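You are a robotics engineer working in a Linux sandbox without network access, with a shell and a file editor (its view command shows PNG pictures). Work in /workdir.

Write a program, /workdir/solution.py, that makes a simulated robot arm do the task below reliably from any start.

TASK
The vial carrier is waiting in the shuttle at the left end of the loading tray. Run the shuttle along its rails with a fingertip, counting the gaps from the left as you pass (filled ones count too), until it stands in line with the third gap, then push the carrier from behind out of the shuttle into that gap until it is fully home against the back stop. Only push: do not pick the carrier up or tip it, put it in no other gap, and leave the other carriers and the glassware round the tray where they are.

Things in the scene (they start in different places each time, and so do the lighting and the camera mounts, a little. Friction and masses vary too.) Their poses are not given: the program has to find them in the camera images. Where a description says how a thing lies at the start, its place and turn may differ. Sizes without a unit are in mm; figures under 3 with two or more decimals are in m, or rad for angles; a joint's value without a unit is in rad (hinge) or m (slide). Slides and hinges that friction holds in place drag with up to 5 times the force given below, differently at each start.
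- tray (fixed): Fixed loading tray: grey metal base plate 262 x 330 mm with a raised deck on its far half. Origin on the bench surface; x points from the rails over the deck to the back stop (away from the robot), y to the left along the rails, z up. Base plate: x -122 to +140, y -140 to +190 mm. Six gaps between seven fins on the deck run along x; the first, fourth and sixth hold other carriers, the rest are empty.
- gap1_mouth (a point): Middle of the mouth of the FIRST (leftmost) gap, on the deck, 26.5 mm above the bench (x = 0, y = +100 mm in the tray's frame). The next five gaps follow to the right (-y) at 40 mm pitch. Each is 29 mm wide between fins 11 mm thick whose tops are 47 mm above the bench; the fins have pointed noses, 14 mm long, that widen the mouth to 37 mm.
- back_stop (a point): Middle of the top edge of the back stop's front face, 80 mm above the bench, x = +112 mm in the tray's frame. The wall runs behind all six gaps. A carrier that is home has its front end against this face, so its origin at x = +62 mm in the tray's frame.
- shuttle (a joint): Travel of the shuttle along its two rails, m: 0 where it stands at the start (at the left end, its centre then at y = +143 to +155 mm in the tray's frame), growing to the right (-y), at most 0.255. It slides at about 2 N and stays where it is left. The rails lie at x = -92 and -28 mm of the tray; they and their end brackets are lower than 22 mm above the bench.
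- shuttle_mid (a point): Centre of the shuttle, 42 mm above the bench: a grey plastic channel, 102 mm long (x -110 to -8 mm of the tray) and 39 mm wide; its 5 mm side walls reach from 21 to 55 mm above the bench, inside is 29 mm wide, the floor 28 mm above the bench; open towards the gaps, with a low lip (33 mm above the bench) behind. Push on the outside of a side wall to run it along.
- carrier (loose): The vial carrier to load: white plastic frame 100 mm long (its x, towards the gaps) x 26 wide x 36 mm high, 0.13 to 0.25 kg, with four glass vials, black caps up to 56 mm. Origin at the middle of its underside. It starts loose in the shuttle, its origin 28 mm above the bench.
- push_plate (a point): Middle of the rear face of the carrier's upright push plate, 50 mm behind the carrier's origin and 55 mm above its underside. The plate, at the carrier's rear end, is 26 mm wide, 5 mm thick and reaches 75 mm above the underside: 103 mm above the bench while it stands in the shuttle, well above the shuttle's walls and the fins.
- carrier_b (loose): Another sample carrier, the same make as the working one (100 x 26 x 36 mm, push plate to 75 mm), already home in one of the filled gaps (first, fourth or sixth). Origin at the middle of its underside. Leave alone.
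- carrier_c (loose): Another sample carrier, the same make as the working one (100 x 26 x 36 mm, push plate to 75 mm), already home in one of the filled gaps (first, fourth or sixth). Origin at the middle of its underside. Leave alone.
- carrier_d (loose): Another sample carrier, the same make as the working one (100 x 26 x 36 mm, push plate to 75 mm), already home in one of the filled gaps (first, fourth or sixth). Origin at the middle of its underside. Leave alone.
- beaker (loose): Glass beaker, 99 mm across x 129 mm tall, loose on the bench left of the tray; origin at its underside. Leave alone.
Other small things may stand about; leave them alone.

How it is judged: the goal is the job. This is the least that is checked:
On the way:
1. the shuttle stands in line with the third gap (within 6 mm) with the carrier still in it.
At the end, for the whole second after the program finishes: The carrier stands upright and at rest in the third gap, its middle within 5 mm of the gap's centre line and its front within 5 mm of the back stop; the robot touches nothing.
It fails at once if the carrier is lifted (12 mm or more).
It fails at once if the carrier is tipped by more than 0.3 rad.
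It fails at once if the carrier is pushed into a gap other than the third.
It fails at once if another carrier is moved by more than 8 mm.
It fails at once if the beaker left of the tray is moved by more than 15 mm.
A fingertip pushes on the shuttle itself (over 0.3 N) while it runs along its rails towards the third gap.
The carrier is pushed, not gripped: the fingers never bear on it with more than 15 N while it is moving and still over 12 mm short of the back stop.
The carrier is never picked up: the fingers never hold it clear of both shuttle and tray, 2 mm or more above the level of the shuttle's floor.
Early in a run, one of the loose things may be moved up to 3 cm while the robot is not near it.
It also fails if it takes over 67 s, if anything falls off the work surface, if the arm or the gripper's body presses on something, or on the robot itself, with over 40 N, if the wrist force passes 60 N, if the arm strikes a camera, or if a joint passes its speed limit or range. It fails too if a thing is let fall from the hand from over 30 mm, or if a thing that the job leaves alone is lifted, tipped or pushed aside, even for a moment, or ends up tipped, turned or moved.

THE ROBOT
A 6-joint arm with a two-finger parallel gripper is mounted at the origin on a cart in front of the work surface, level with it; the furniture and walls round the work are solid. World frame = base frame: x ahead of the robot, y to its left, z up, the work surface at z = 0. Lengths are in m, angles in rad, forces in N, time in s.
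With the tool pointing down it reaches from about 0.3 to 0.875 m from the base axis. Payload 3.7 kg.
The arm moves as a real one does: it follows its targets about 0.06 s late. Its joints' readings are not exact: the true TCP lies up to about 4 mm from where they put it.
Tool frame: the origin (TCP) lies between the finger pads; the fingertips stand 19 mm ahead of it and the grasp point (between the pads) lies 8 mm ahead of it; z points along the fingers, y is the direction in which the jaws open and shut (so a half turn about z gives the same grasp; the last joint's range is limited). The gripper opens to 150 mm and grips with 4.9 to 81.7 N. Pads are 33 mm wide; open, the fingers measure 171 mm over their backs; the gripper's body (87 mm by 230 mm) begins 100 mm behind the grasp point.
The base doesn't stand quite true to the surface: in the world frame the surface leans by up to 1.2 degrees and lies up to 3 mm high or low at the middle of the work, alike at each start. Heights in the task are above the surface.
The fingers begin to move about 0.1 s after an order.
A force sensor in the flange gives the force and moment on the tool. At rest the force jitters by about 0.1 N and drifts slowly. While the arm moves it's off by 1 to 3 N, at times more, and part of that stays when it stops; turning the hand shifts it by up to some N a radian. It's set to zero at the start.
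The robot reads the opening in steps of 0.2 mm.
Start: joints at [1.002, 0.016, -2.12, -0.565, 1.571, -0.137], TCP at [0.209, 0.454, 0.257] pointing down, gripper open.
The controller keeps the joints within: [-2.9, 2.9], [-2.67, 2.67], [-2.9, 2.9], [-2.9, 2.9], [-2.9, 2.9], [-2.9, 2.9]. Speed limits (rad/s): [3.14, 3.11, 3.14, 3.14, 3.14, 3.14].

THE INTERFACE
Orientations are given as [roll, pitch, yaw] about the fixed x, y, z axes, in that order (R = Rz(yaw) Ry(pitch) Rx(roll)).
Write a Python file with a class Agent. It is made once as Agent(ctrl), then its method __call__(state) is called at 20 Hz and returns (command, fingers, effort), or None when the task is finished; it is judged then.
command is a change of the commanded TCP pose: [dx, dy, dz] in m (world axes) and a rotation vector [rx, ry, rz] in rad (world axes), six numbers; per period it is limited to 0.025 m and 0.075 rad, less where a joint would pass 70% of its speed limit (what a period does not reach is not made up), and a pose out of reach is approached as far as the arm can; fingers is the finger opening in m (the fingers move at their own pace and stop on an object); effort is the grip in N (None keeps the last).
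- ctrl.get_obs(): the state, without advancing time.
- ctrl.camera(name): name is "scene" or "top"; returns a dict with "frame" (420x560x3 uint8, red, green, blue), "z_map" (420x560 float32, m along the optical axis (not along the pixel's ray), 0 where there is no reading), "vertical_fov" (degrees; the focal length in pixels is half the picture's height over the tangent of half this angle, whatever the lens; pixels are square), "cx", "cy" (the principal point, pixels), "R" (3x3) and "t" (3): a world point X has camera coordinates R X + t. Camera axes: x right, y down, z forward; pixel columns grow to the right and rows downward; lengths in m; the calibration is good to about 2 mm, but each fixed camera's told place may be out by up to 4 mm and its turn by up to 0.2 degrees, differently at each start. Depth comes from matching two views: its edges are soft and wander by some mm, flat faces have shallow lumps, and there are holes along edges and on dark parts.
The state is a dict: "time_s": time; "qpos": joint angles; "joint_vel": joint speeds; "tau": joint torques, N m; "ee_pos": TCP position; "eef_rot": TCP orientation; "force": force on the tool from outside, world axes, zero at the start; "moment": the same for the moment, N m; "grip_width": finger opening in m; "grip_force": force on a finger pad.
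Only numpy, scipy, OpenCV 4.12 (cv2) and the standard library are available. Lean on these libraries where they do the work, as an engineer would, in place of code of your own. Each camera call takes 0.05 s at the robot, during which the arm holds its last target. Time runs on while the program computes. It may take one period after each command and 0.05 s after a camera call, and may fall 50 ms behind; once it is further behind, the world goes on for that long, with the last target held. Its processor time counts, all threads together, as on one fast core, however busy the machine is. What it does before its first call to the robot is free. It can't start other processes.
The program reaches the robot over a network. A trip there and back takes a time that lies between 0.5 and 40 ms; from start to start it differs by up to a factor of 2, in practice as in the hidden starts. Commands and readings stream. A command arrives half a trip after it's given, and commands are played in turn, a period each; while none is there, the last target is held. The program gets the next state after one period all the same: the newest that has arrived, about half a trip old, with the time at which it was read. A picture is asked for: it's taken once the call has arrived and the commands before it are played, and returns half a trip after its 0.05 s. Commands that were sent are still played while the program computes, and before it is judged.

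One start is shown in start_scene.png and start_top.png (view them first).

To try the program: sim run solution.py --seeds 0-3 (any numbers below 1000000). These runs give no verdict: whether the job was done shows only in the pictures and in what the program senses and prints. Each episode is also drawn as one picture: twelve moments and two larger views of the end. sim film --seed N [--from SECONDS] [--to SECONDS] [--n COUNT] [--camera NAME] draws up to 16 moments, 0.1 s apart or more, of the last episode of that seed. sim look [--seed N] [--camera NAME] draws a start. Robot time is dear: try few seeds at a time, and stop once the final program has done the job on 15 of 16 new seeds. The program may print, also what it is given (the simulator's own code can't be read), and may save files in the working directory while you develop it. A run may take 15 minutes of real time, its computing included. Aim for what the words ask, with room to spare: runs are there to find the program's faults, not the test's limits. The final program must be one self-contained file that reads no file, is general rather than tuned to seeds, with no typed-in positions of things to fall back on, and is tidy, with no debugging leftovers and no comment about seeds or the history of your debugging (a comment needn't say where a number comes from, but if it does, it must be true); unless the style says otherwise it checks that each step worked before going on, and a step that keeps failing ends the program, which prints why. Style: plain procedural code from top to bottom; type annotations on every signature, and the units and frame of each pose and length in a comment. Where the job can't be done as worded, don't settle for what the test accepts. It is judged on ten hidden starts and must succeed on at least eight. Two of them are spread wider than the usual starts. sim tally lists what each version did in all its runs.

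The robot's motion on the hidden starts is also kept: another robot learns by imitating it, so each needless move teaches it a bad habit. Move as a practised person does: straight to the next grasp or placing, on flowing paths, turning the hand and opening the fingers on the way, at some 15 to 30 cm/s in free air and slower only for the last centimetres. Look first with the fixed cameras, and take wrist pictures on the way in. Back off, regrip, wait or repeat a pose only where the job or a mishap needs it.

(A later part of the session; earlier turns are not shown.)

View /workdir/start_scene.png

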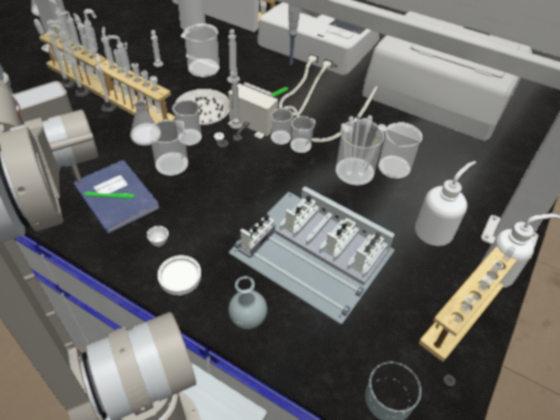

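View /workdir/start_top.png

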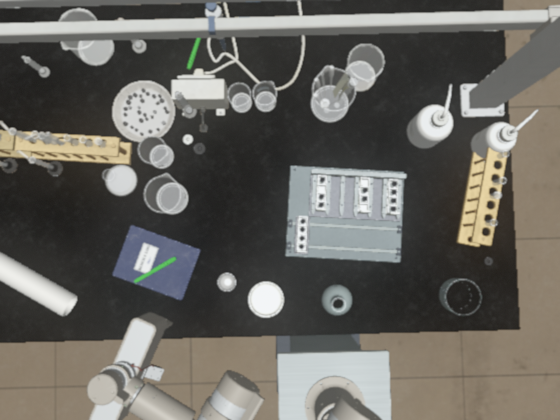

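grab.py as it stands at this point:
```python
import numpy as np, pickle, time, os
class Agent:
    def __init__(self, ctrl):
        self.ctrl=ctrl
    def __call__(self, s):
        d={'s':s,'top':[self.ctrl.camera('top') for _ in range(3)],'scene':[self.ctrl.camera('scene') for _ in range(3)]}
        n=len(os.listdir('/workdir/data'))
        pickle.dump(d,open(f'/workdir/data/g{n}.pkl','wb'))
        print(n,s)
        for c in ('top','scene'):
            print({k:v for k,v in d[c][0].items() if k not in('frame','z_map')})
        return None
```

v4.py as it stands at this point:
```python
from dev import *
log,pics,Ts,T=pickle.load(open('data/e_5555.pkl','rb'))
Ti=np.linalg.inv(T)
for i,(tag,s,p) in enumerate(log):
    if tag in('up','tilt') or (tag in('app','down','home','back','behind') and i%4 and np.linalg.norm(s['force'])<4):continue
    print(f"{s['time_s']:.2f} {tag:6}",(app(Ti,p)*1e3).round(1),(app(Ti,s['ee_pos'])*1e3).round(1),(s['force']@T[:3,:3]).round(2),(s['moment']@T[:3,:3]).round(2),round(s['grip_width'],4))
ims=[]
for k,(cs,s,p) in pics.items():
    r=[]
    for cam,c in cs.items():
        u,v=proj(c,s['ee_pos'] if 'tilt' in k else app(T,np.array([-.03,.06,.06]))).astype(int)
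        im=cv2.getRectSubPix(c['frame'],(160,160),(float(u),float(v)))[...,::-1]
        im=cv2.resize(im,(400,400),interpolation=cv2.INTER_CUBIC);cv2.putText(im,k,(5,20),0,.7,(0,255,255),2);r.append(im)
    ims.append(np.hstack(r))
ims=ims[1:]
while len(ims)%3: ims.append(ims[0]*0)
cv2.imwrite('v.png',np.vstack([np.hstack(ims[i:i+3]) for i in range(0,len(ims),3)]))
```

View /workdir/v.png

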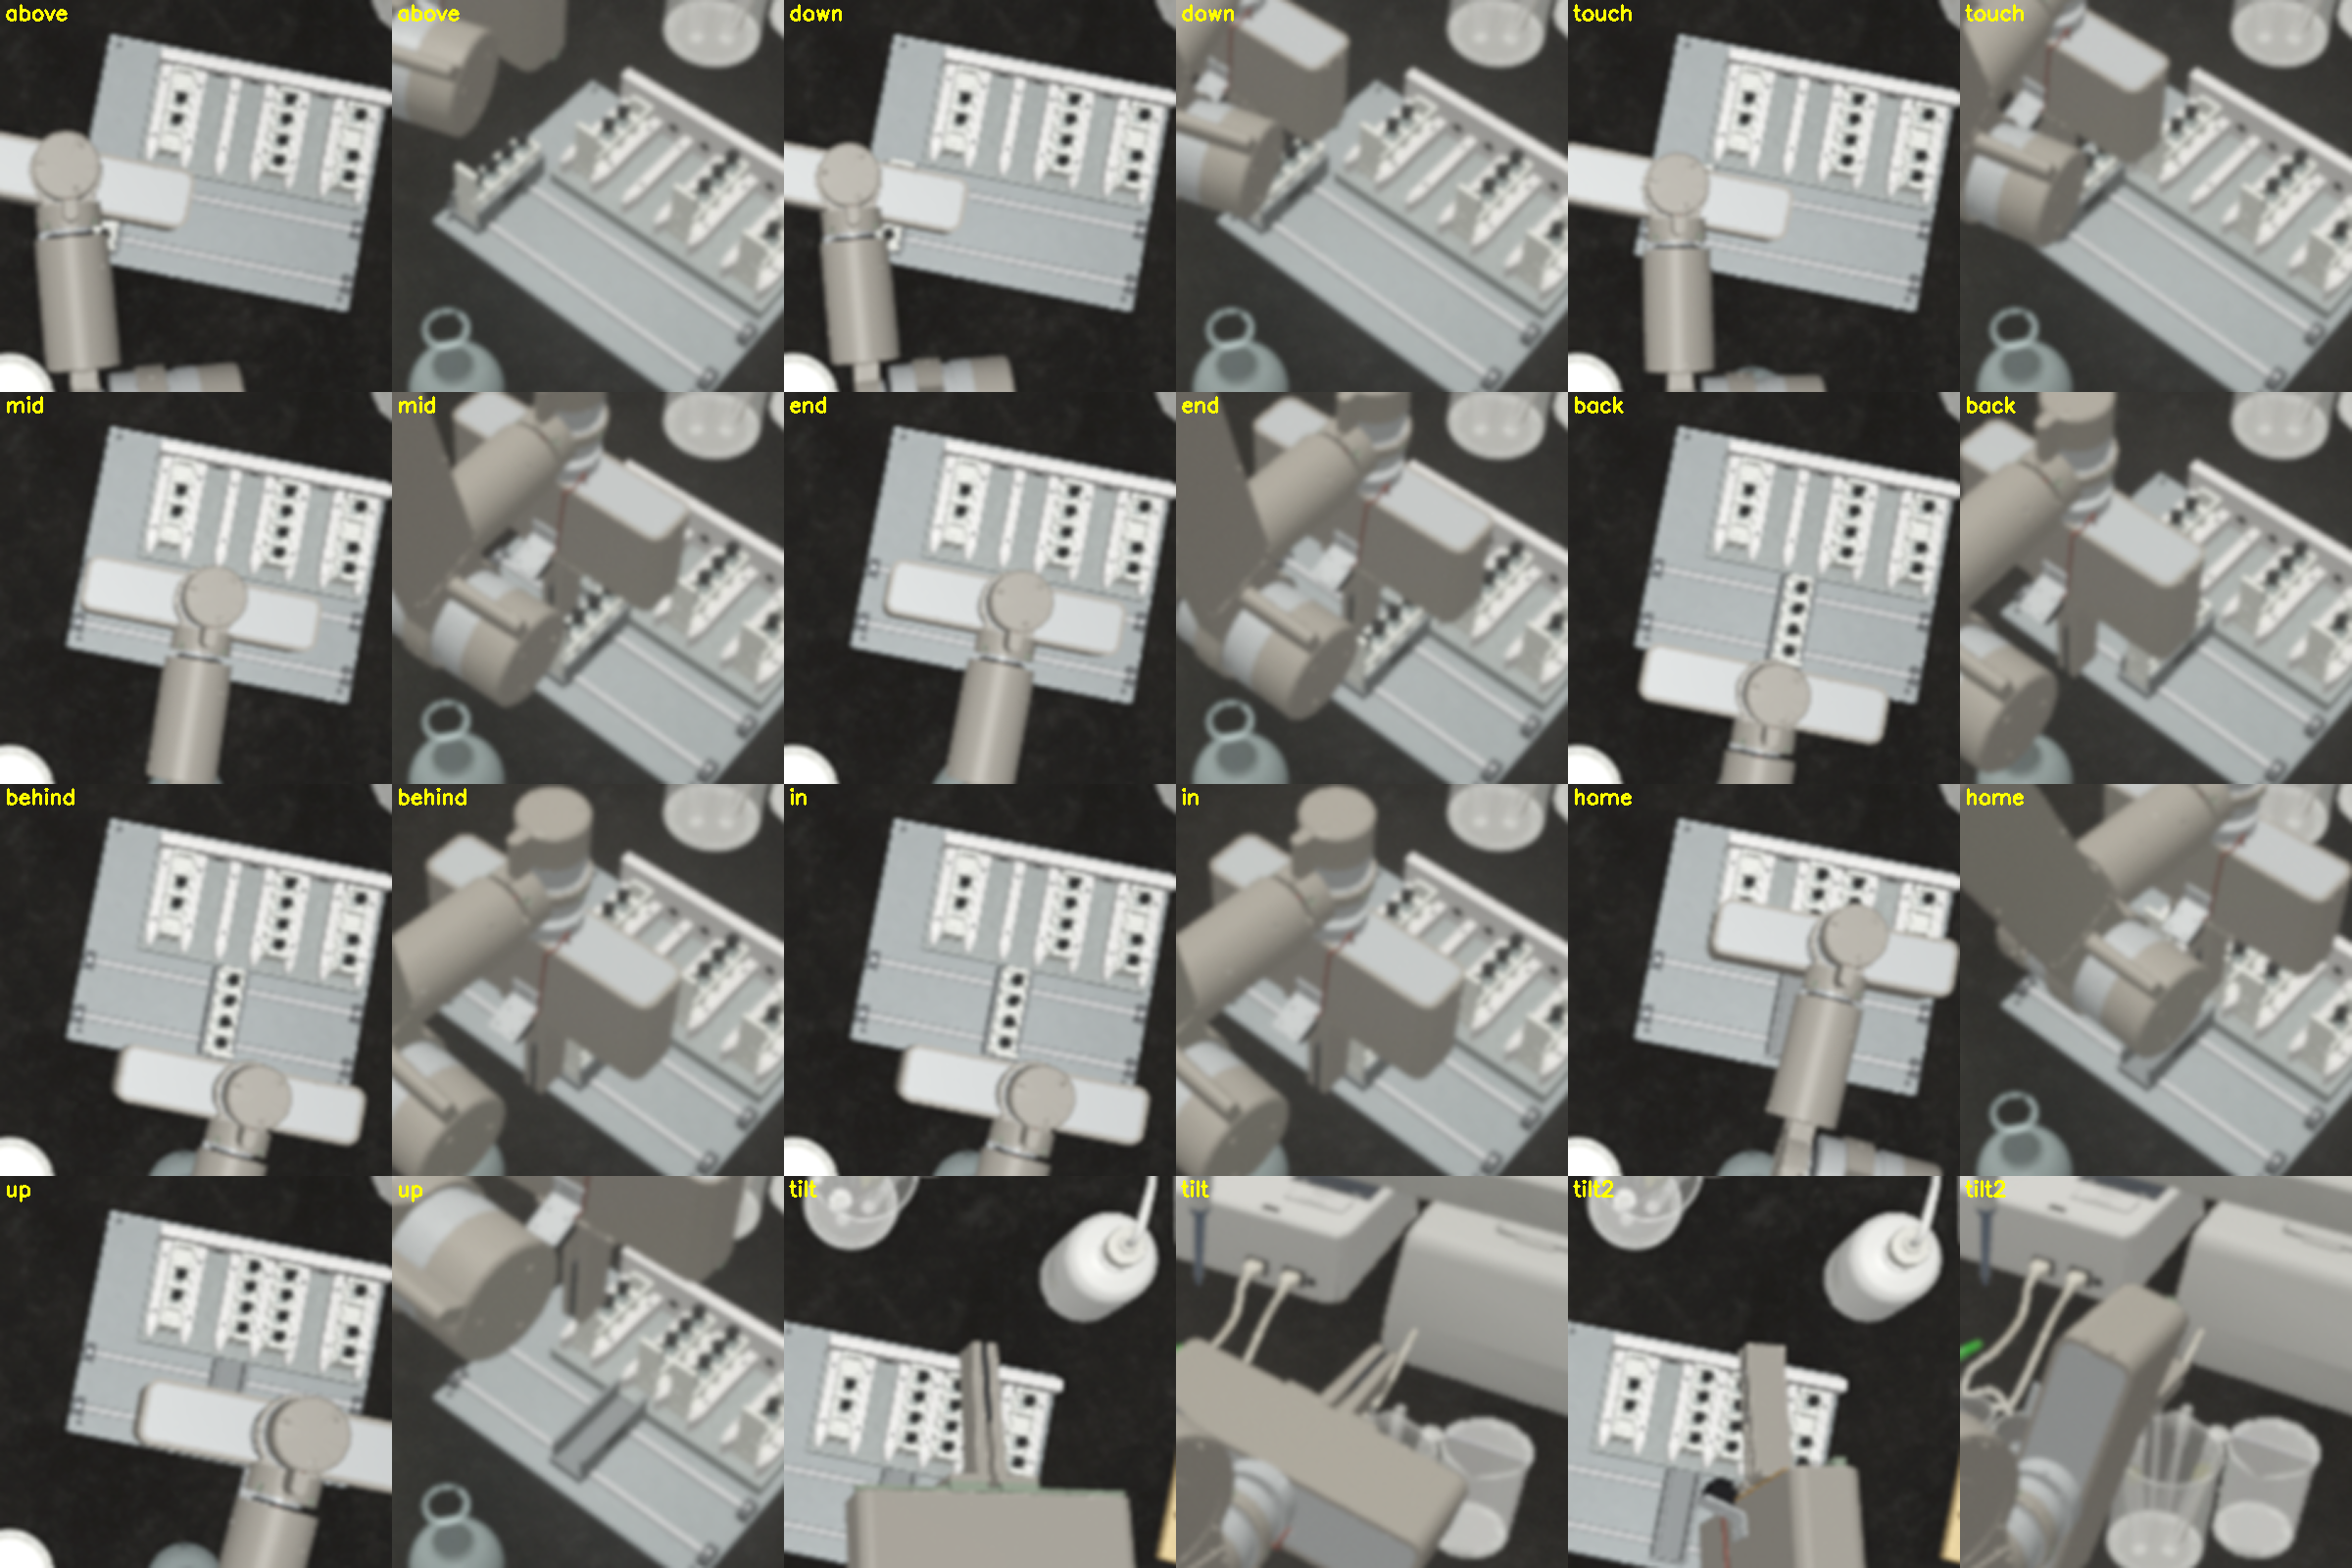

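```bash
cd /workdir; for s in $(seq 10 33); do sim look --seed $s --camera top; done > looks.txt; head -3 looks.txt; python3 - <<'E'
import cv2,numpy as np,re
fs=re.findall(r'/workdir/\S+png',open('/workdir/looks.txt').read())
ims=[cv2.imread(f) for f in fs];print(ims[0].shape,len(ims))
ims=[cv2.resize(i,(560,420))[70:350,90:500] for i in ims]
cv2.imwrite('/workdir/v.png',np.vstack([np.hstack(ims[i:i+4]) for i in range(0,24,4)]))
E
```

View /workdir/v.png

```text
picture: /workdir/pics/look_2.png
picture: /workdir/pics/look_3.png
picture: /workdir/pics/look_4.png
(420, 560, 3) 24
```

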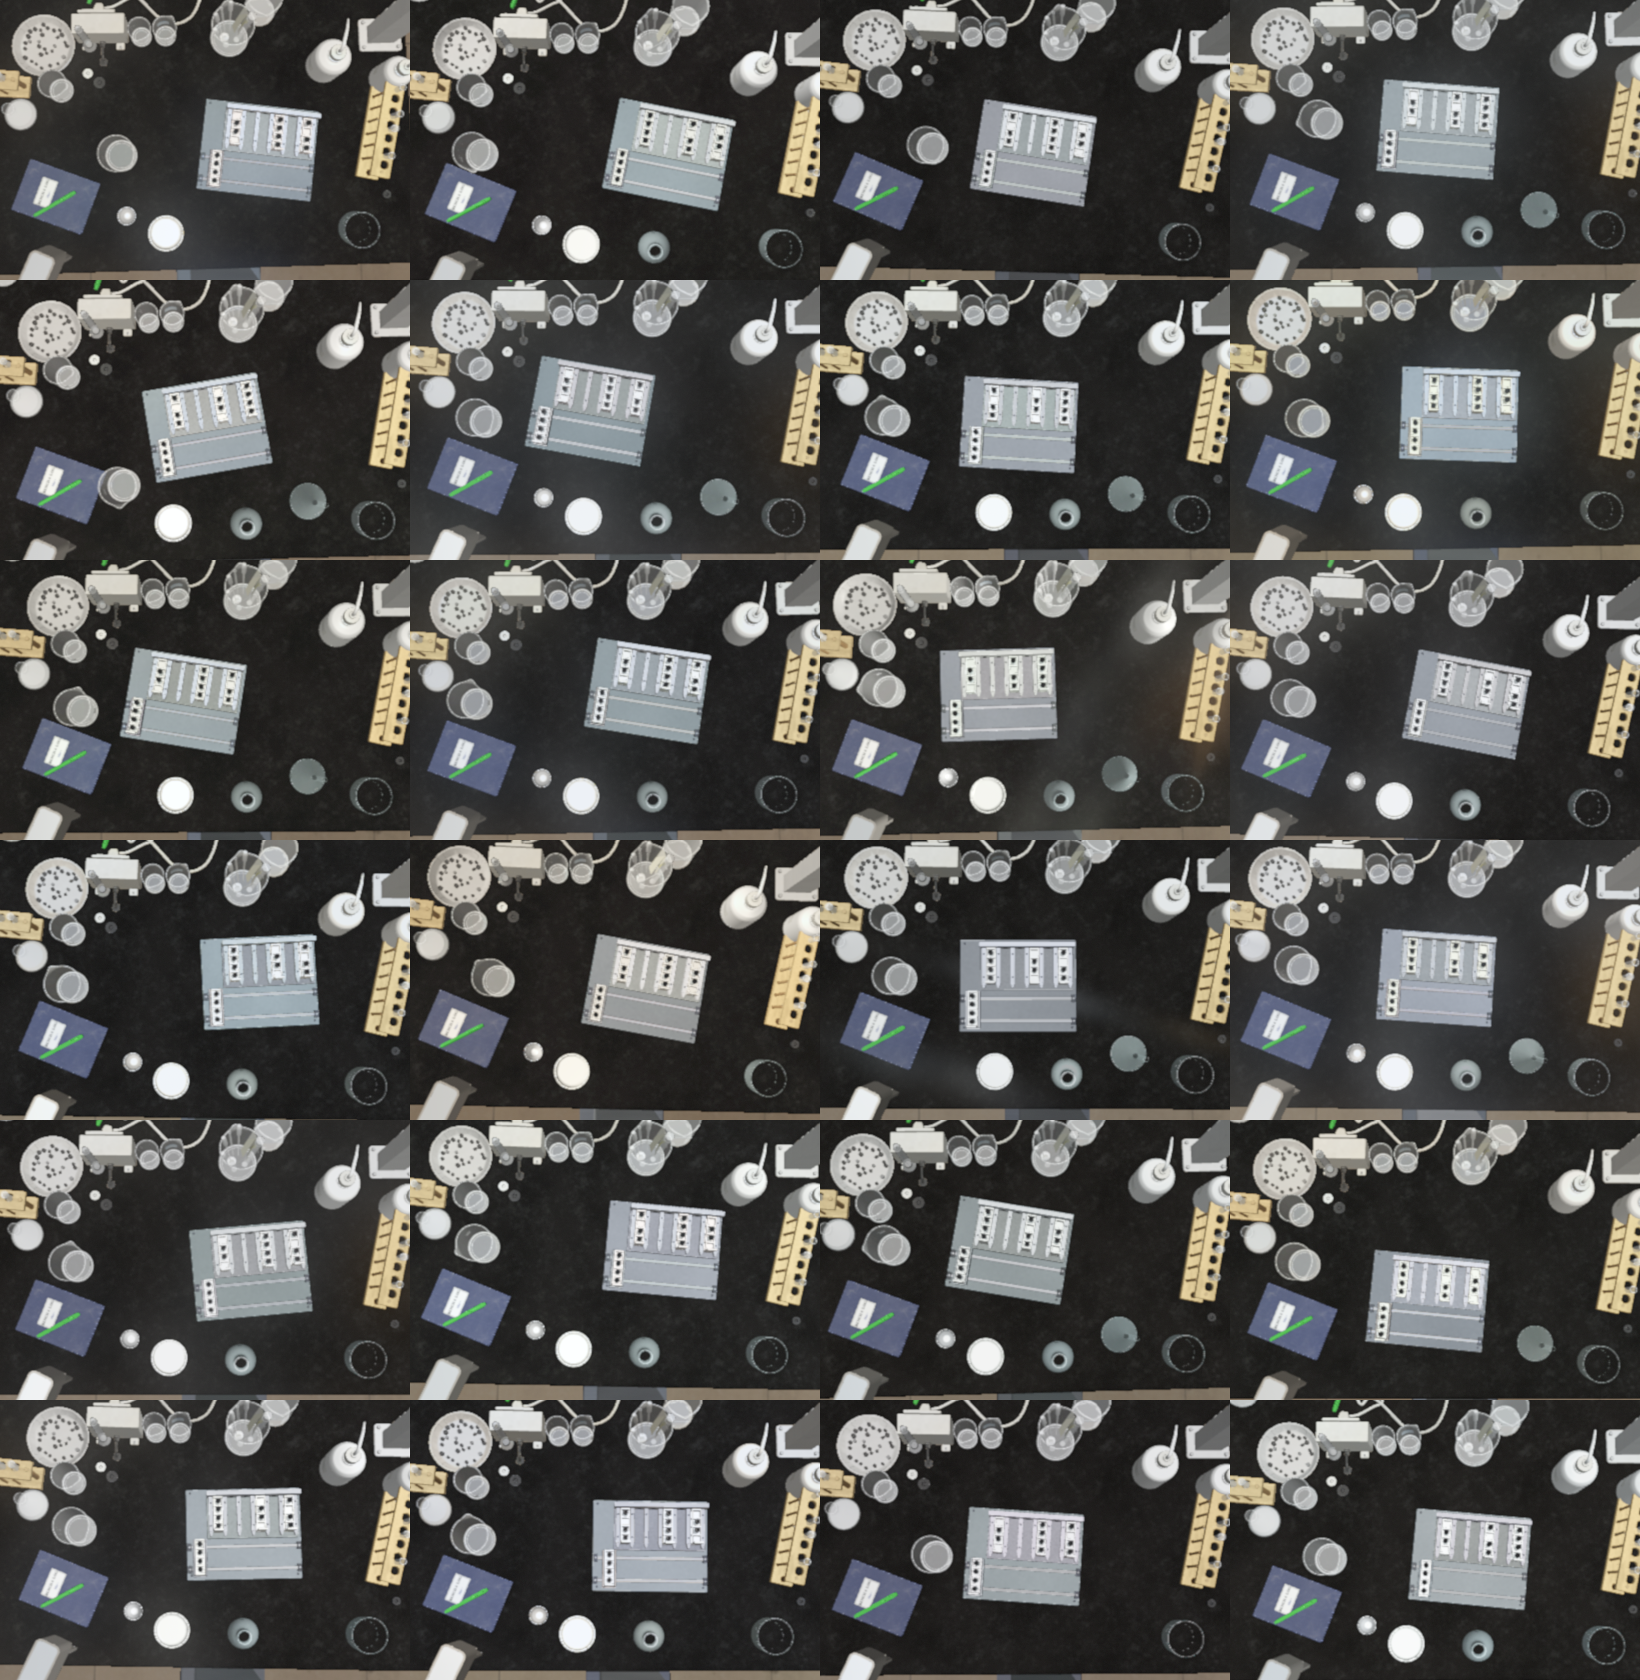

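```bash
cd /workdir; cat > solution.py <<'E'
"""Run the shuttle to the third gap with a fingertip, then push the carrier home.

The fixed cameras place the tray and the carrier.  They and the arm disagree by some
millimetres, so each push starts by feeling for its object and is measured from that touch.
The top camera checks the result of each push.

Units: m, rad, s, N.  Frames:
  world  the robot's base: x ahead, y left, z up.
  tray   origin on the bench, x from the rails to the back stop, y left along the rails, z up.
A "pose" is a 4x4 matrix from the tray frame to the world frame.  The "tip" is the point
between the ends of the shut fingers, in the tray frame.
"""
from collections.abc import Callable, Generator
from dataclasses import dataclass, field
from typing import Any

import cv2
import numpy as np
from scipy import ndimage, optimize
from scipy.spatial.transform import Rotation

Array = np.ndarray
Picture = dict[str, Any]
Command = tuple[Array, float, float]

# Tray, shuttle and carrier (m, tray frame).
PLATE_X, PLATE_Y, PLATE_TOP = (-0.122, 0.140), (-0.140, 0.190), 0.007
GAP_Y = tuple(0.100 - 0.040 * i for i in range(6))  # centre lines, from the left
TARGET_Y = GAP_Y[2]
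HOME_X = 0.062                 # the carrier's origin when it is against the back stop
SHUTTLE_X = -0.059             # the shuttle's centre
SHUTTLE_START_Y = 0.149        # middle of the range in which the shuttle starts
SHUTTLE_HALF_WIDTH = 0.0195
CARRIER_HALF_LENGTH = 0.050
CARRIER_HALF_WIDTH = 0.013
CAP_X = (0.035, 0.012, -0.012, -0.035)  # vial caps ahead of the carrier's origin, front first
CAP_RADIUS = 0.006
CAP_Z = 0.081

# The hand (m).  It points down with its jaws shut and its long side along the rails.
TIP_AHEAD = 0.019              # from the TCP to the tip, along the fingers
FINGER_HALF_X = 0.0165         # half size of the shut fingers along the tray's x
FINGER_HALF_Y = 0.0105         # and along its y
SENSOR_LEVER = 0.21            # from the force sensor down to where the fingers push
GRIP = 20.0                    # N

# Tip heights above the bench and clearances (m, tray frame).
TRAVEL_Z = 0.180               # over the beaker
SHUTTLE_PUSH_Z = 0.038         # over the rails, on the shuttle's wall; the hand clears the beaker
CARRIER_PUSH_Z = 0.065         # over the shuttle's walls, low on the push plate
STANDOFF = 0.015               # air left between the fingers and a face seen by the cameras
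LEAD_IN = 0.004                # part of the standoff spent on getting up to the feeling speed
MAX_OFFSET = 0.011             # largest disagreement expected between cameras and arm
LINE_TOLERANCE = 0.0025        # the carrier is in line with the gap within this
HOME_TOLERANCE = 0.003         # and home within this

# Motion (s, m/s, m/s^2).
PERIOD = 0.05
TRAVEL_SPEED = 0.28
PUSH_SPEED = 0.14
MOUTH_SPEED = 0.06             # while the carrier's front passes the noses of the fins
FEEL_SPEED = 0.035
SEAT_SPEED = 0.005             # the arm is stiff: about 30 N per mm against the back stop
ACCELERATION = 0.6
TURN_RATE = 0.8                # rad/s, mean

# Forces (N).
SHUTTLE_TOUCH = 1.0
CARRIER_TOUCH = 0.35
SEATED = 2.5                   # rise over the sliding force at the back stop
CARRIER_JAM = 11.0
SHUTTLE_JAM = 22.0
BUMP = 18.0                    # sudden change of force in free air

TRIES = 3


class StepFailed(Exception):
    """A step cannot be done; the text says why."""


@dataclass
class Arm:
    """What the program knows of the arm."""
    state: dict[str, Any]                                  # newest reading, world frame
    tray: Array                                            # pose in which the moves are planned
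    tip: Array                                             # commanded tip (m, tray frame)
    speed: float = 0.0                                     # commanded speed (m/s)
    history: list[dict[str, Any]] = field(default_factory=list)  # earlier readings


# ---------------------------------------------------------------- geometry

def transform(pose: Array, points: Array) -> Array:
    """Points (m, ... x 3) carried through a 4x4 rigid transform."""
    return points @ pose[:3, :3].T + pose[:3, 3]


def pose_on_bench(bench: Array, place: Array) -> Array:
    """Pose of the tray at place = (x m, y m, yaw rad; world) on the plane z = bench . (x, y, 1)."""
    up = np.array([-bench[0], -bench[1], 1.0])
    up /= np.linalg.norm(up)
    left = np.cross(up, [np.cos(place[2]), np.sin(place[2]), 0.0])
    left /= np.linalg.norm(left)
    pose = np.eye(4)
    pose[:3, :3] = np.column_stack([np.cross(left, up), left, up])
    pose[:3, 3] = place[0], place[1], bench @ [place[0], place[1], 1.0]
    return pose


# ---------------------------------------------------------------- vision

def focal_length(picture: Picture) -> float:
    """Focal length in pixels."""
    return picture["frame"].shape[0] / 2 / np.tan(np.radians(picture["vertical_fov"]) / 2)


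def points_in_reach(picture: Picture) -> Array:
    """The depth readings ahead of the robot and near the bench (m, world frame, n x 3)."""
    rows, columns = np.nonzero(picture["z_map"])
    depth = picture["z_map"][rows, columns]
    scale = depth / focal_length(picture)
    seen = np.column_stack([(columns - picture["cx"]) * scale, (rows - picture["cy"]) * scale, depth])
    points = (seen - picture["t"]) @ picture["R"]
    return points[np.all((points > [0.2, -0.55, -0.04]) & (points < [0.95, 0.55, 0.25]), axis=1)]


def brightness(picture: Picture, pose: Array, points: Array) -> Array:
    """Grey level of the picture at points (m, tray frame, rows x columns x 3)."""
    seen = transform(pose, points) @ picture["R"].T + picture["t"]
    pixels = seen[..., :2] / seen[..., 2:] * focal_length(picture) + [picture["cx"], picture["cy"]]
    grey = cv2.cvtColor(picture["frame"], cv2.COLOR_RGB2GRAY).astype(np.float32)
    return cv2.remap(grey, pixels.astype(np.float32), None, cv2.INTER_CUBIC)


def fit_bench(points: Array) -> Array:
    """The bench plane z = a x + b y + c (m, world frame) among the points, as (a, b, c)."""
    points = points[::5]
    terms = np.column_stack([points[:, :2], np.ones(len(points))])
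    bench = np.zeros(3)
    for band in (0.025, 0.010, 0.006, 0.004, 0.004, 0.004):  # m
        near = np.abs(terms @ bench - points[:, 2]) < band
        bench = np.linalg.lstsq(terms[near], points[near, 2], rcond=None)[0]
    return bench


def tray_relief(x: Array, y: Array) -> Array:
    """Rough height above the bench (m) of the loaded tray at x, y (m, tray frame)."""
    blocks = [(*PLATE_X, *PLATE_Y, PLATE_TOP),
              (0.0, 0.112, -0.126, 0.126, 0.037),    # deck and fins
              (0.112, 0.124, -0.126, 0.126, 0.080),  # back stop
              (-0.110, -0.008, SHUTTLE_START_Y - 0.019, SHUTTLE_START_Y + 0.019, 0.065)]
    blocks += [(0.012, 0.112, GAP_Y[i] - 0.013, GAP_Y[i] + 0.013, 0.072) for i in (0, 3, 5)]
    relief = np.zeros(x.shape, np.float32)
    for x0, x1, y0, y1, height in blocks:
        relief[(x > x0) & (x < x1) & (y > y0) & (y < y1)] = height
    return relief


def match_tray(points: Array, bench: Array) -> Array:
    """Rough place (x m, y m, yaw rad; world) of the tray, from its relief in the depth points."""
    cell, half = 0.005, 48  # m; cells from the tray's origin to the template's border
    corner = points[:, :2].min(axis=0) - 0.12  # m, world
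    index = ((points[:, :2] - corner) / cell).astype(int)
    shape = index.max(axis=0) + 24
    flat = np.ravel_multi_index(index.T, shape)
    height = np.clip(points[:, 2] - points[:, :2] @ bench[:2] - bench[2], 0.0, 0.1)
    count = np.maximum(np.bincount(flat, minlength=shape.prod()), 1)
    relief = (np.bincount(flat, height, shape.prod()) / count).reshape(shape).astype(np.float32)

    u, v = np.mgrid[-half:half + 1, -half:half + 1] * cell
    best_misfit, best_place = np.inf, np.zeros(3)
    for yaw in np.arange(-0.9, 0.91, 0.05):
        template = tray_relief(np.cos(yaw) * u + np.sin(yaw) * v, np.cos(yaw) * v - np.sin(yaw) * u)
        mask = ndimage.binary_dilation(template > 0, iterations=2).astype(np.float32)
        errors = cv2.matchTemplate(relief, template, cv2.TM_SQDIFF, mask=mask)
        error, _, (j, i), _ = cv2.minMaxLoc(errors)
        misfit = error / np.sum(template ** 2)
        if misfit < best_misfit:
            best_misfit = misfit
            best_place = np.append(corner + (np.array([i, j]) + half + 0.5) * cell, yaw)
    if best_misfit > 0.35:
        raise StepFailed("nothing on the bench has the shape of the tray")
    return best_place


def fit_plate_edges(picture: Picture, bench: Array, place: Array) -> Array | None:
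    """The place (x m, y m, yaw rad; world) refined on the base plate's outline; None if unclear."""
    # Stretches of the outline that the tray's own parts leave in view: ends (m, tray), outward.
    stretches = [((PLATE_X[0], -0.13), (PLATE_X[0], 0.12), (-1, 0)),
                 ((-0.11, PLATE_Y[0]), (-0.01, PLATE_Y[0]), (0, -1)),
                 ((0.01, PLATE_Y[1]), (0.13, PLATE_Y[1]), (0, 1)),
                 ((PLATE_X[1], 0.15), (PLATE_X[1], 0.18), (1, 0))]
    spots = [np.linspace(a, b, round(np.linalg.norm(np.subtract(a, b)) / 0.005)) for a, b, _ in stretches]
    outward = np.vstack([np.tile(s[2], (len(p), 1)) for s, p in zip(stretches, spots)])
    spots = np.vstack(spots)
    # Each edge moves outward with a shift in x and y, a turn, and a swelling due to blur.
    terms = np.column_stack([outward, spots[:, 0] * outward[:, 1] - spots[:, 1] * outward[:, 0],
                             np.ones(len(spots))])
    for reach, loss in ((0.016, "soft_l1"), (0.007, "cauchy")):  # m either side of the edge
        pose = pose_on_bench(bench, place)
        eye = transform(np.linalg.inv(pose), -picture["R"].T @ picture["t"])  # m, tray frame
        side_in_view = np.sum((eye[:2] - spots) * outward, axis=1) > 0
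        across = np.arange(-reach, reach, 0.0005)
        probes = np.empty((len(spots), len(across), 3))
        probes[..., :2] = spots[:, None] + across[:, None] * outward[:, None]
        probes[..., 2] = np.where(side_in_view, 0.0, PLATE_TOP)[:, None]
        slope = ndimage.gaussian_filter1d(brightness(picture, pose, probes), 3, axis=1, order=1)
        found_mm = 1000 * across[slope.argmin(axis=1)]
        fit = optimize.least_squares(lambda p: terms @ p - found_mm, np.zeros(4),
                                     jac=lambda p: terms, loss=loss)
        step = fit.x / 1000
        place = place + np.append(pose[:2, :2] @ step[:2], step[2])
    return place if np.mean(np.abs(fit.fun) < 1.5) > 0.6 else None


def find_tray(top: Picture, scene: Picture) -> tuple[Array, Array]:
    """The tray's pose as both cameras together put it, and as the top camera alone does."""
    top_points = points_in_reach(top)
    top_bench = fit_bench(top_points)
    top_place = fit_plate_edges(top, top_bench, match_tray(top_points, top_bench))
    if top_place is None:
        raise StepFailed("the top camera does not show the outline of the tray")
    scene_bench = fit_bench(points_in_reach(scene))
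    scene_place = fit_plate_edges(scene, scene_bench, top_place)
    place = top_place if scene_place is None else (top_place + scene_place) / 2
    return pose_on_bench((top_bench + scene_bench) / 2, place), pose_on_bench(top_bench, top_place)


def find_carrier(top: Picture, top_pose: Array, x_range: tuple[float, float],
                 y_range: tuple[float, float], caps: int) -> Array:
    """The carrier's origin (x, y; m, tray frame) within the ranges, found by its front caps."""
    cell = 0.0005  # m
    cap_x = np.array(CAP_X[:caps])
    low = np.array([cap_x[-1] - 0.011, -0.011])  # corners of the template (m, carrier frame)
    high = np.array([cap_x[0] + 0.011, 0.011])
    x, y = np.mgrid[low[0]:high[0]:cell, low[1]:high[1]:cell]
    white = np.hypot(x[..., None] - cap_x, y[..., None]).min(axis=2) > CAP_RADIUS
    template = cv2.GaussianBlur(white.astype(np.float32), (0, 0), 0.002 / cell)

    x, y = np.mgrid[x_range[0] + low[0]:x_range[1] + high[0]:cell,
                    y_range[0] + low[1]:y_range[1] + high[1]:cell]
    view = brightness(top, top_pose, np.dstack([x, y, np.full(x.shape, CAP_Z)]))
    _, score, _, (j, i) = cv2.minMaxLoc(cv2.matchTemplate(view, template, cv2.TM_CCOEFF_NORMED))
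    if score < 0.7:
        raise StepFailed(f"the top camera does not show the carrier where it should be (match {score:.2f})")
    return np.array([x_range[0] + i * cell, y_range[0] + j * cell])


def look_at_start(ctrl: Any) -> tuple[Array, Array, Array]:
    """The two tray poses of find_tray and the carrier's origin (x, y; m, tray frame)."""
    for tries_left in reversed(range(TRIES)):
        top, scene = ctrl.camera("top"), ctrl.camera("scene")
        try:
            tray, top_pose = find_tray(top, scene)
            carrier = find_carrier(top, top_pose, (SHUTTLE_X - 0.015, SHUTTLE_X + 0.015),
                                   (TARGET_Y, PLATE_Y[1] - SHUTTLE_HALF_WIDTH), caps=4)
            break
        except StepFailed:
            if not tries_left:
                raise
    return tray, top_pose, carrier


# ---------------------------------------------------------------- motion

def rounded_path(corners: list[Any], radius: float) -> Array:
    """Points 0.5 mm apart along the corners (m, tray frame), each corner cut by up to radius (m)."""
    corners = np.array(corners, float)
    room = np.linalg.norm(np.diff(corners, axis=0), axis=1)
    heading = np.diff(corners, axis=0) / room[:, None]
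    room[1:-1] /= 2
    t = np.linspace(0.0, 1.0, 400)[:, None]
    pieces = [corners[:1]]
    for i in range(1, len(corners) - 1):
        cut = min(radius, room[i - 1], room[i])
        pieces.append(corners[i] - cut * heading[i - 1] * (1 - t) ** 2 + cut * heading[i] * t ** 2)
    points = np.vstack(pieces + [corners[-1:]])
    along = distance_along(points)
    even = np.linspace(0.0, along[-1], int(along[-1] / 0.0005) + 3)
    return np.column_stack([np.interp(even, along, axis) for axis in points.T])


def distance_along(path: Array) -> Array:
    """Distance (m) of each point of a path from its start."""
    return np.append(0.0, np.cumsum(np.linalg.norm(np.diff(path, axis=0), axis=1)))


def schedule(path: Array, top_speed: float | Array, start_speed: float, end_speed: float,
             least_time: float = 0.0) -> Array:
    """One point of the path (m, tray frame) per period, within the speeds (m/s) and ACCELERATION."""
    along = distance_along(path)
    bend = np.linalg.norm(np.gradient(np.gradient(path, along, axis=0), along, axis=0), axis=1)
    squared = np.minimum(np.square(top_speed), ACCELERATION / np.maximum(bend, 1e-6))
    squared[0], squared[-1] = start_speed ** 2, end_speed ** 2
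    gain = 2 * ACCELERATION * along
    squared = np.minimum.accumulate(squared - gain) + gain
    squared = np.minimum.accumulate((squared + gain)[::-1])[::-1] - gain
    speed = np.sqrt(np.maximum(squared, 0.0))
    time = np.append(0.0, np.cumsum(2 * np.diff(along) / (speed[1:] + speed[:-1])))
    periods = max(round(max(time[-1], least_time) / PERIOD), 1)
    ticks = np.linspace(0.0, time[-1], periods + 1)[1:]
    return np.column_stack([np.interp(ticks, time, axis) for axis in path.T])


def step(arm: Arm, tip: Array, turn: Array | None = None) -> Generator[Command, None, None]:
    """Spend one period going to tip (m, tray frame) and turning by a rotation vector (rad, world)."""
    shift = arm.tray[:3, :3] @ (tip - arm.tip)
    arm.tip, arm.speed = tip, float(np.linalg.norm(shift)) / PERIOD
    arm.history.append(arm.state)
    yield np.append(shift, np.zeros(3) if turn is None else turn), 0.0, GRIP


def travel(arm: Arm, corners: list[Any], radius: float, end_speed: float = 0.0,
           turn: Array | None = None) -> Generator[Command, None, None]:
    """Go through free air by the corners (m, tray frame), making the turn (rad, world) early on."""
    turn = np.zeros(3) if turn is None else turn
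    turn_share = 0.8
    tips = schedule(rounded_path([arm.tip, *corners], radius), TRAVEL_SPEED, 0.0, end_speed,
                    float(np.linalg.norm(turn)) / TURN_RATE / turn_share)
    phase = np.minimum(np.linspace(0.0, 1.0 / turn_share, len(tips) + 1), 1.0)
    shares = np.diff(phase ** 2 * (3 - 2 * phase))
    for i, (tip, share) in enumerate(zip(tips, shares)):
        yield from step(arm, tip, turn * share)
        if i > 8 and np.linalg.norm(arm.state["force"] - arm.history[-3]["force"]) > BUMP:
            for earlier in tips[i - 4:i][::-1]:
                yield from step(arm, earlier)
            raise StepFailed("the hand met something in what should be free air")


def measured_tip(arm: Arm, state: dict[str, Any]) -> Array:
    """The tip (m, tray frame) according to a reading of the arm."""
    return transform(np.linalg.inv(arm.tray), state["ee_pos"]) - [0.0, 0.0, TIP_AHEAD]


def load_gauge(arm: Arm, direction: Array) -> Callable[[], float]:
    """A gauge, zeroed now, for the force (N) that resists a push along direction (tray frame).

    It reads the moment, which the arm's motion disturbs much less than it does the force.
    """
    axis = arm.tray[:3, :3] @ np.cross([0.0, 0.0, 1.0], direction) / SENSOR_LEVER
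    zero = np.median([state["moment"] @ axis for state in arm.history[-7:]])
    return lambda: float(arm.state["moment"] @ axis - zero)


def feel(arm: Arm, direction: Array, expected: float, load: Callable[[], float],
         touch: float) -> Generator[Command, None, float | None]:
    """Advance along direction until the load passes touch (N), and keep moving on return.

    expected is the tip's distance along direction (m, tray frame) at which the cameras put the
    contact.  Returns how much farther (m) it was, or None if nothing was felt near there.
    """
    first = None
    while measured_tip(arm, arm.state) @ direction < expected + MAX_OFFSET:
        speed = min(arm.speed + ACCELERATION / 2 * PERIOD, FEEL_SPEED)
        yield from step(arm, arm.tip + direction * speed * PERIOD)
        between = (measured_tip(arm, arm.state) + measured_tip(arm, arm.history[-1])) / 2
        offset = float(between @ direction - expected)
        if load() < touch or offset < -MAX_OFFSET:
            first = None
        elif first is None:
            first = offset
        else:
            return first
        if arm.tip @ direction > expected + 2 * MAX_OFFSET:
            raise StepFailed("the arm does not follow its target")
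    return None


# ---------------------------------------------------------------- the job

def run_shuttle(arm: Arm, carrier: Array, turn: Array | None) -> Generator[Command, None, None]:
    """Push the shuttle, its carrier seen at x, y (m, tray frame), into line and go behind it.

    The hand comes from above, making the turn (rad, world); if that is None, from behind.
    """
    side = np.sign(carrier[1] - TARGET_Y)  # +1: the finger pushes from the left
    direction = np.array([0.0, -side, 0.0])
    reach = side * (SHUTTLE_HALF_WIDTH + FINGER_HALF_Y)  # m, from the shuttle's centre to the tip
    beside = np.array([SHUTTLE_X, carrier[1] + reach + side * STANDOFF, SHUTTLE_PUSH_Z])
    if turn is None:
        via, radius = [arm.tip[0], beside[1], arm.tip[2]], 0.02
    else:
        via, radius = [beside[0], beside[1], TRAVEL_Z], 0.09
    yield from travel(arm, [via, beside, beside + LEAD_IN * direction], radius, FEEL_SPEED, turn)

    load = load_gauge(arm, direction)
    offset = yield from feel(arm, direction, -side * (carrier[1] + reach), load, SHUTTLE_TOUCH)
    line_y = TARGET_Y - side * (offset or 0.0)  # m, tray frame: the gap's centre line for the arm
    goal = np.array([SHUTTLE_X, line_y + reach, SHUTTLE_PUSH_Z])
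    jammed = False
    if (goal - arm.tip) @ direction > 0.0:
        for tip in schedule(rounded_path([arm.tip, goal], 0.0), PUSH_SPEED, arm.speed, 0.0):
            yield from step(arm, tip)
            jammed = load() > SHUTTLE_JAM
            if jammed:
                break
    if jammed:
        yield from travel(arm, [arm.tip - STANDOFF * direction], 0.0)
        raise StepFailed("the shuttle is jammed on its rails")
    yield from step(arm, arm.tip)  # the arm lags: let it finish the push

    clear_y = arm.tip[1] + side * 0.010
    behind_x = carrier[0] - CARRIER_HALF_LENGTH - FINGER_HALF_X - STANDOFF
    yield from travel(arm, [[SHUTTLE_X - 0.005, clear_y, SHUTTLE_PUSH_Z + 0.005],
                            [behind_x, clear_y, CARRIER_PUSH_Z],
                            [behind_x, line_y, CARRIER_PUSH_Z]], 0.025)


def push_carrier(arm: Arm, carrier: Array) -> Generator[Command, None, bool]:
    """Push the carrier, seen at x, y (m, tray frame), until it stops, and draw back.

    Returns whether it was felt to stop, and no sooner than at the back stop.
    """
    direction = np.array([1.0, 0.0, 0.0])
    reach = CARRIER_HALF_LENGTH + FINGER_HALF_X  # m, from the tip to the carrier's origin
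    load = load_gauge(arm, direction)
    offset = yield from feel(arm, direction, carrier[0] - reach, load, CARRIER_TOUCH)

    home_x = HOME_X - reach + (offset or 0.0)  # m, tray frame: the tip with the carrier home
    doubt = 0.006 if offset is None else 0.0015  # m
    path = rounded_path([arm.tip, [home_x + doubt + 0.008, *arm.tip[1:]]], 0.0)
    to_go = home_x - path[:, 0]  # m
    speed = np.minimum(np.where(to_go > 0.098, MOUTH_SPEED, PUSH_SPEED),
                       SEAT_SPEED + 4.0 * np.maximum(to_go - doubt, 0.0))
    loads, seated = [load()], False
    for tip in schedule(path, speed, arm.speed, SEAT_SPEED):
        yield from step(arm, tip)
        near_home = home_x - tip[0] < doubt + 0.005
        seated = near_home and load() > np.median(loads[-8:]) + SEATED
        if seated or load() > CARRIER_JAM:
            break
        loads.append(load())
    yield from travel(arm, [arm.tip + [-0.020, 0.0, 0.0], arm.tip + [-0.075, 0.0, 0.025]], 0.015)
    return seated


def load_carrier(ctrl: Any, arm: Arm) -> Generator[Command, None, None]:
    """The whole job."""
    arm.tray, top_pose, carrier = look_at_start(ctrl)
    arm.tip = measured_tip(arm, arm.state)
    upright = Rotation.from_matrix(arm.tray[:3, :3] @ np.diag([1.0, -1.0, -1.0]))  # hand, world
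    turn = (upright * Rotation.from_euler("xyz", arm.state["eef_rot"]).inv()).as_rotvec()

    for attempt in range(TRIES):
        yield from run_shuttle(arm, carrier, turn if attempt == 0 else None)
        carrier = find_carrier(ctrl.camera("top"), top_pose, (carrier[0] - 0.008, carrier[0] + 0.008),
                               (TARGET_Y - 0.04, TARGET_Y + 0.04), caps=2)
        if abs(carrier[1] - TARGET_Y) <= LINE_TOLERANCE:
            break
    else:
        raise StepFailed(f"the shuttle stays {1000 * (carrier[1] - TARGET_Y):+.1f} mm out of line")

    for attempt in range(TRIES):
        if attempt > 0:
            behind_x = carrier[0] - CARRIER_HALF_LENGTH - FINGER_HALF_X - STANDOFF
            yield from travel(arm, [[behind_x, arm.tip[1], CARRIER_PUSH_Z]], 0.0)
        yield from push_carrier(arm, carrier)
        carrier = find_carrier(ctrl.camera("top"), top_pose, (SHUTTLE_X - 0.008, HOME_X + 0.008),
                               (TARGET_Y - 0.01, TARGET_Y + 0.01), caps=4)
        if HOME_X - carrier[0] <= HOME_TOLERANCE:
            break
    else:
        raise StepFailed(f"the carrier stays {1000 * (HOME_X - carrier[0]):.1f} mm short of the back stop")
    print("Done: the carrier is home in the third gap.")


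class Agent:
    """Plays load_carrier, one command per call."""

    def __init__(self, ctrl: Any) -> None:
        self.arm = Arm(state={}, tray=np.eye(4), tip=np.zeros(3))
        self.job = load_carrier(ctrl, self.arm)

    def __call__(self, state: dict[str, Any]) -> Command | None:
        self.arm.state = state
        try:
            return next(self.job, None)
        except StepFailed as reason:
            print(f"Stopped: {reason}.")
            return None
E
cat > t1.py <<'E'
import pickle,time,numpy as np,cv2,solution as S
from scipy import ndimage
om=cv2.minMaxLoc
def caps(top,P,x0,y0,z):
    out=[]
    for cx in S.CAP_X:
        x,y=np.mgrid[x0+cx-.010:x0+cx+.010:.0005,y0-.009:y0+.009:.0005]
        v=S.brightness(top,P,np.dstack([x,y,x*0+z]));w=np.maximum((v.max()+v.min())/2-v,0)
        if v.min()<90: out.append((round(1e3*((w*x).sum()/w.sum()-x0),1),round(1e3*((w*y).sum()/w.sum()),1)))
        else: out.append(None)
    return [None if o is None else tuple(map(float,o)) for o in out]
for n in range(4):
    d=pickle.load(open(f'data/g{n}.pkl','rb'))
    for k in range(2):
        t=time.process_time();T,P=S.find_tray(d['top'][k],d['scene'][k]);t1=time.process_time()
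        c=S.find_carrier(d['top'][k],P,(-.074,-.044),(.02,.17),4)
        print(n,T[:3,3].round(4),P[:3,3].round(4),c,round(t1-t,3),round(time.process_time()-t1,3))
    for y in(.1,-.02,-.1):print('   ',y,caps(d['top'][0],P,.062,y,.08))
    print('    sh',caps(d['top'][0],P,c[0],c[1],.081))
log,pics,Ts,T=pickle.load(open('data/e_5555.pkl','rb'))
T,P=S.find_tray(pics['start'][0]['top'],pics['start'][0]['scene'])
print(S.find_carrier(pics['start'][0]['top'],P,(-.074,-.044),(.02,.17),4),S.find_carrier(pics['behind'][0]['top'],P,(-.067,-.051),(-.02,.06),2),S.find_carrier(pics['up'][0]['top'],P,(-.067,.07),(.01,.03),4))
E
python3 t1.py
```

```text
0 [ 0.5654  0.     -0.0022] [ 0.5657 -0.0025  0.0015] [-0.0585  0.151 ] 0.555 0.046
0 [ 0.5654  0.     -0.0022] [ 0.5657 -0.0026  0.0015] [-0.0585  0.151 ] 0.573 0.033
    0.1 [(32.7, 99.4), (9.6, 99.6), (-14.4, 99.8), (-37.0, 99.7)]
    -0.02 [(33.8, -19.9), None, (-13.2, -19.6), (-35.9, -19.6)]
    -0.1 [None, (9.5, -98.9), (-14.4, -99.2), None]
    sh [(34.4, 151.2), (11.5, 151.4), (-12.1, 151.2), (-35.0, 151.1)]
1 [5.628e-01 4.370e-02 2.000e-04] [0.5609 0.0414 0.0023] [-0.058   0.1475] 0.58 0.033
1 [5.627e-01 4.370e-02 1.000e-04] [0.5609 0.0414 0.0022] [-0.058   0.1475] 0.553 0.033
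    0.1 [(32.9, 100.0), None, (-13.9, 100.0), (-36.9, 100.0)]
    -0.02 [(32.7, -19.5), (9.1, -19.8), (-14.1, -19.2), (-37.8, -19.7)]
    -0.1 [None, (8.6, -99.3), (-14.8, -99.0), None]
    sh [(34.9, 147.6), (12.0, 148.2), (-12.0, 147.4), (-35.0, 147.6)]
2 [ 0.5848 -0.0188 -0.0031] [ 0.5818 -0.0168 -0.0045] [-0.0585  0.1485] 0.565 0.031
2 [ 0.5848 -0.0188 -0.003 ] [ 0.5818 -0.0168 -0.0043] [-0.0585  0.1485] 0.55 0.031
    0.1 [(32.8, 100.2), (9.3, 100.5), (-14.2, 100.6), (-37.2, 100.3)]
    -0.02 [(32.5, -19.3), None, (-14.4, -18.8), (-37.5, -19.3)]
    -0.1 [None, (10.2, -99.0), (-13.5, -98.8), None]
    sh [(35.1, 148.3), (12.0, 148.3), (-11.8, 148.5), (-34.9, 148.4)]
3 [ 0.5562 -0.0867 -0.0018] [ 5.574e-01 -8.630e-02  3.000e-04] [-0.0585  0.154 ] 0.625 0.063
3 [ 0.5563 -0.0867 -0.0018] [ 5.575e-01 -8.630e-02  3.000e-04] [-0.0585  0.1535] 0.585 0.033
    0.1 [None, (10.5, 99.8), (-13.5, 100.0), None]
    -0.02 [(33.3, -19.3), (10.5, -19.2), (-13.4, -19.3), (-36.2, -19.5)]
    -0.1 [(31.6, -98.9), None, (-15.1, -98.7), (-38.1, -98.8)]
    sh [(34.9, 153.5), (12.1, 153.8), (-11.8, 153.8), (-34.6, 153.7)]
[-0.0585  0.154 ] [-0.058   0.0225] [0.062 0.022]
```

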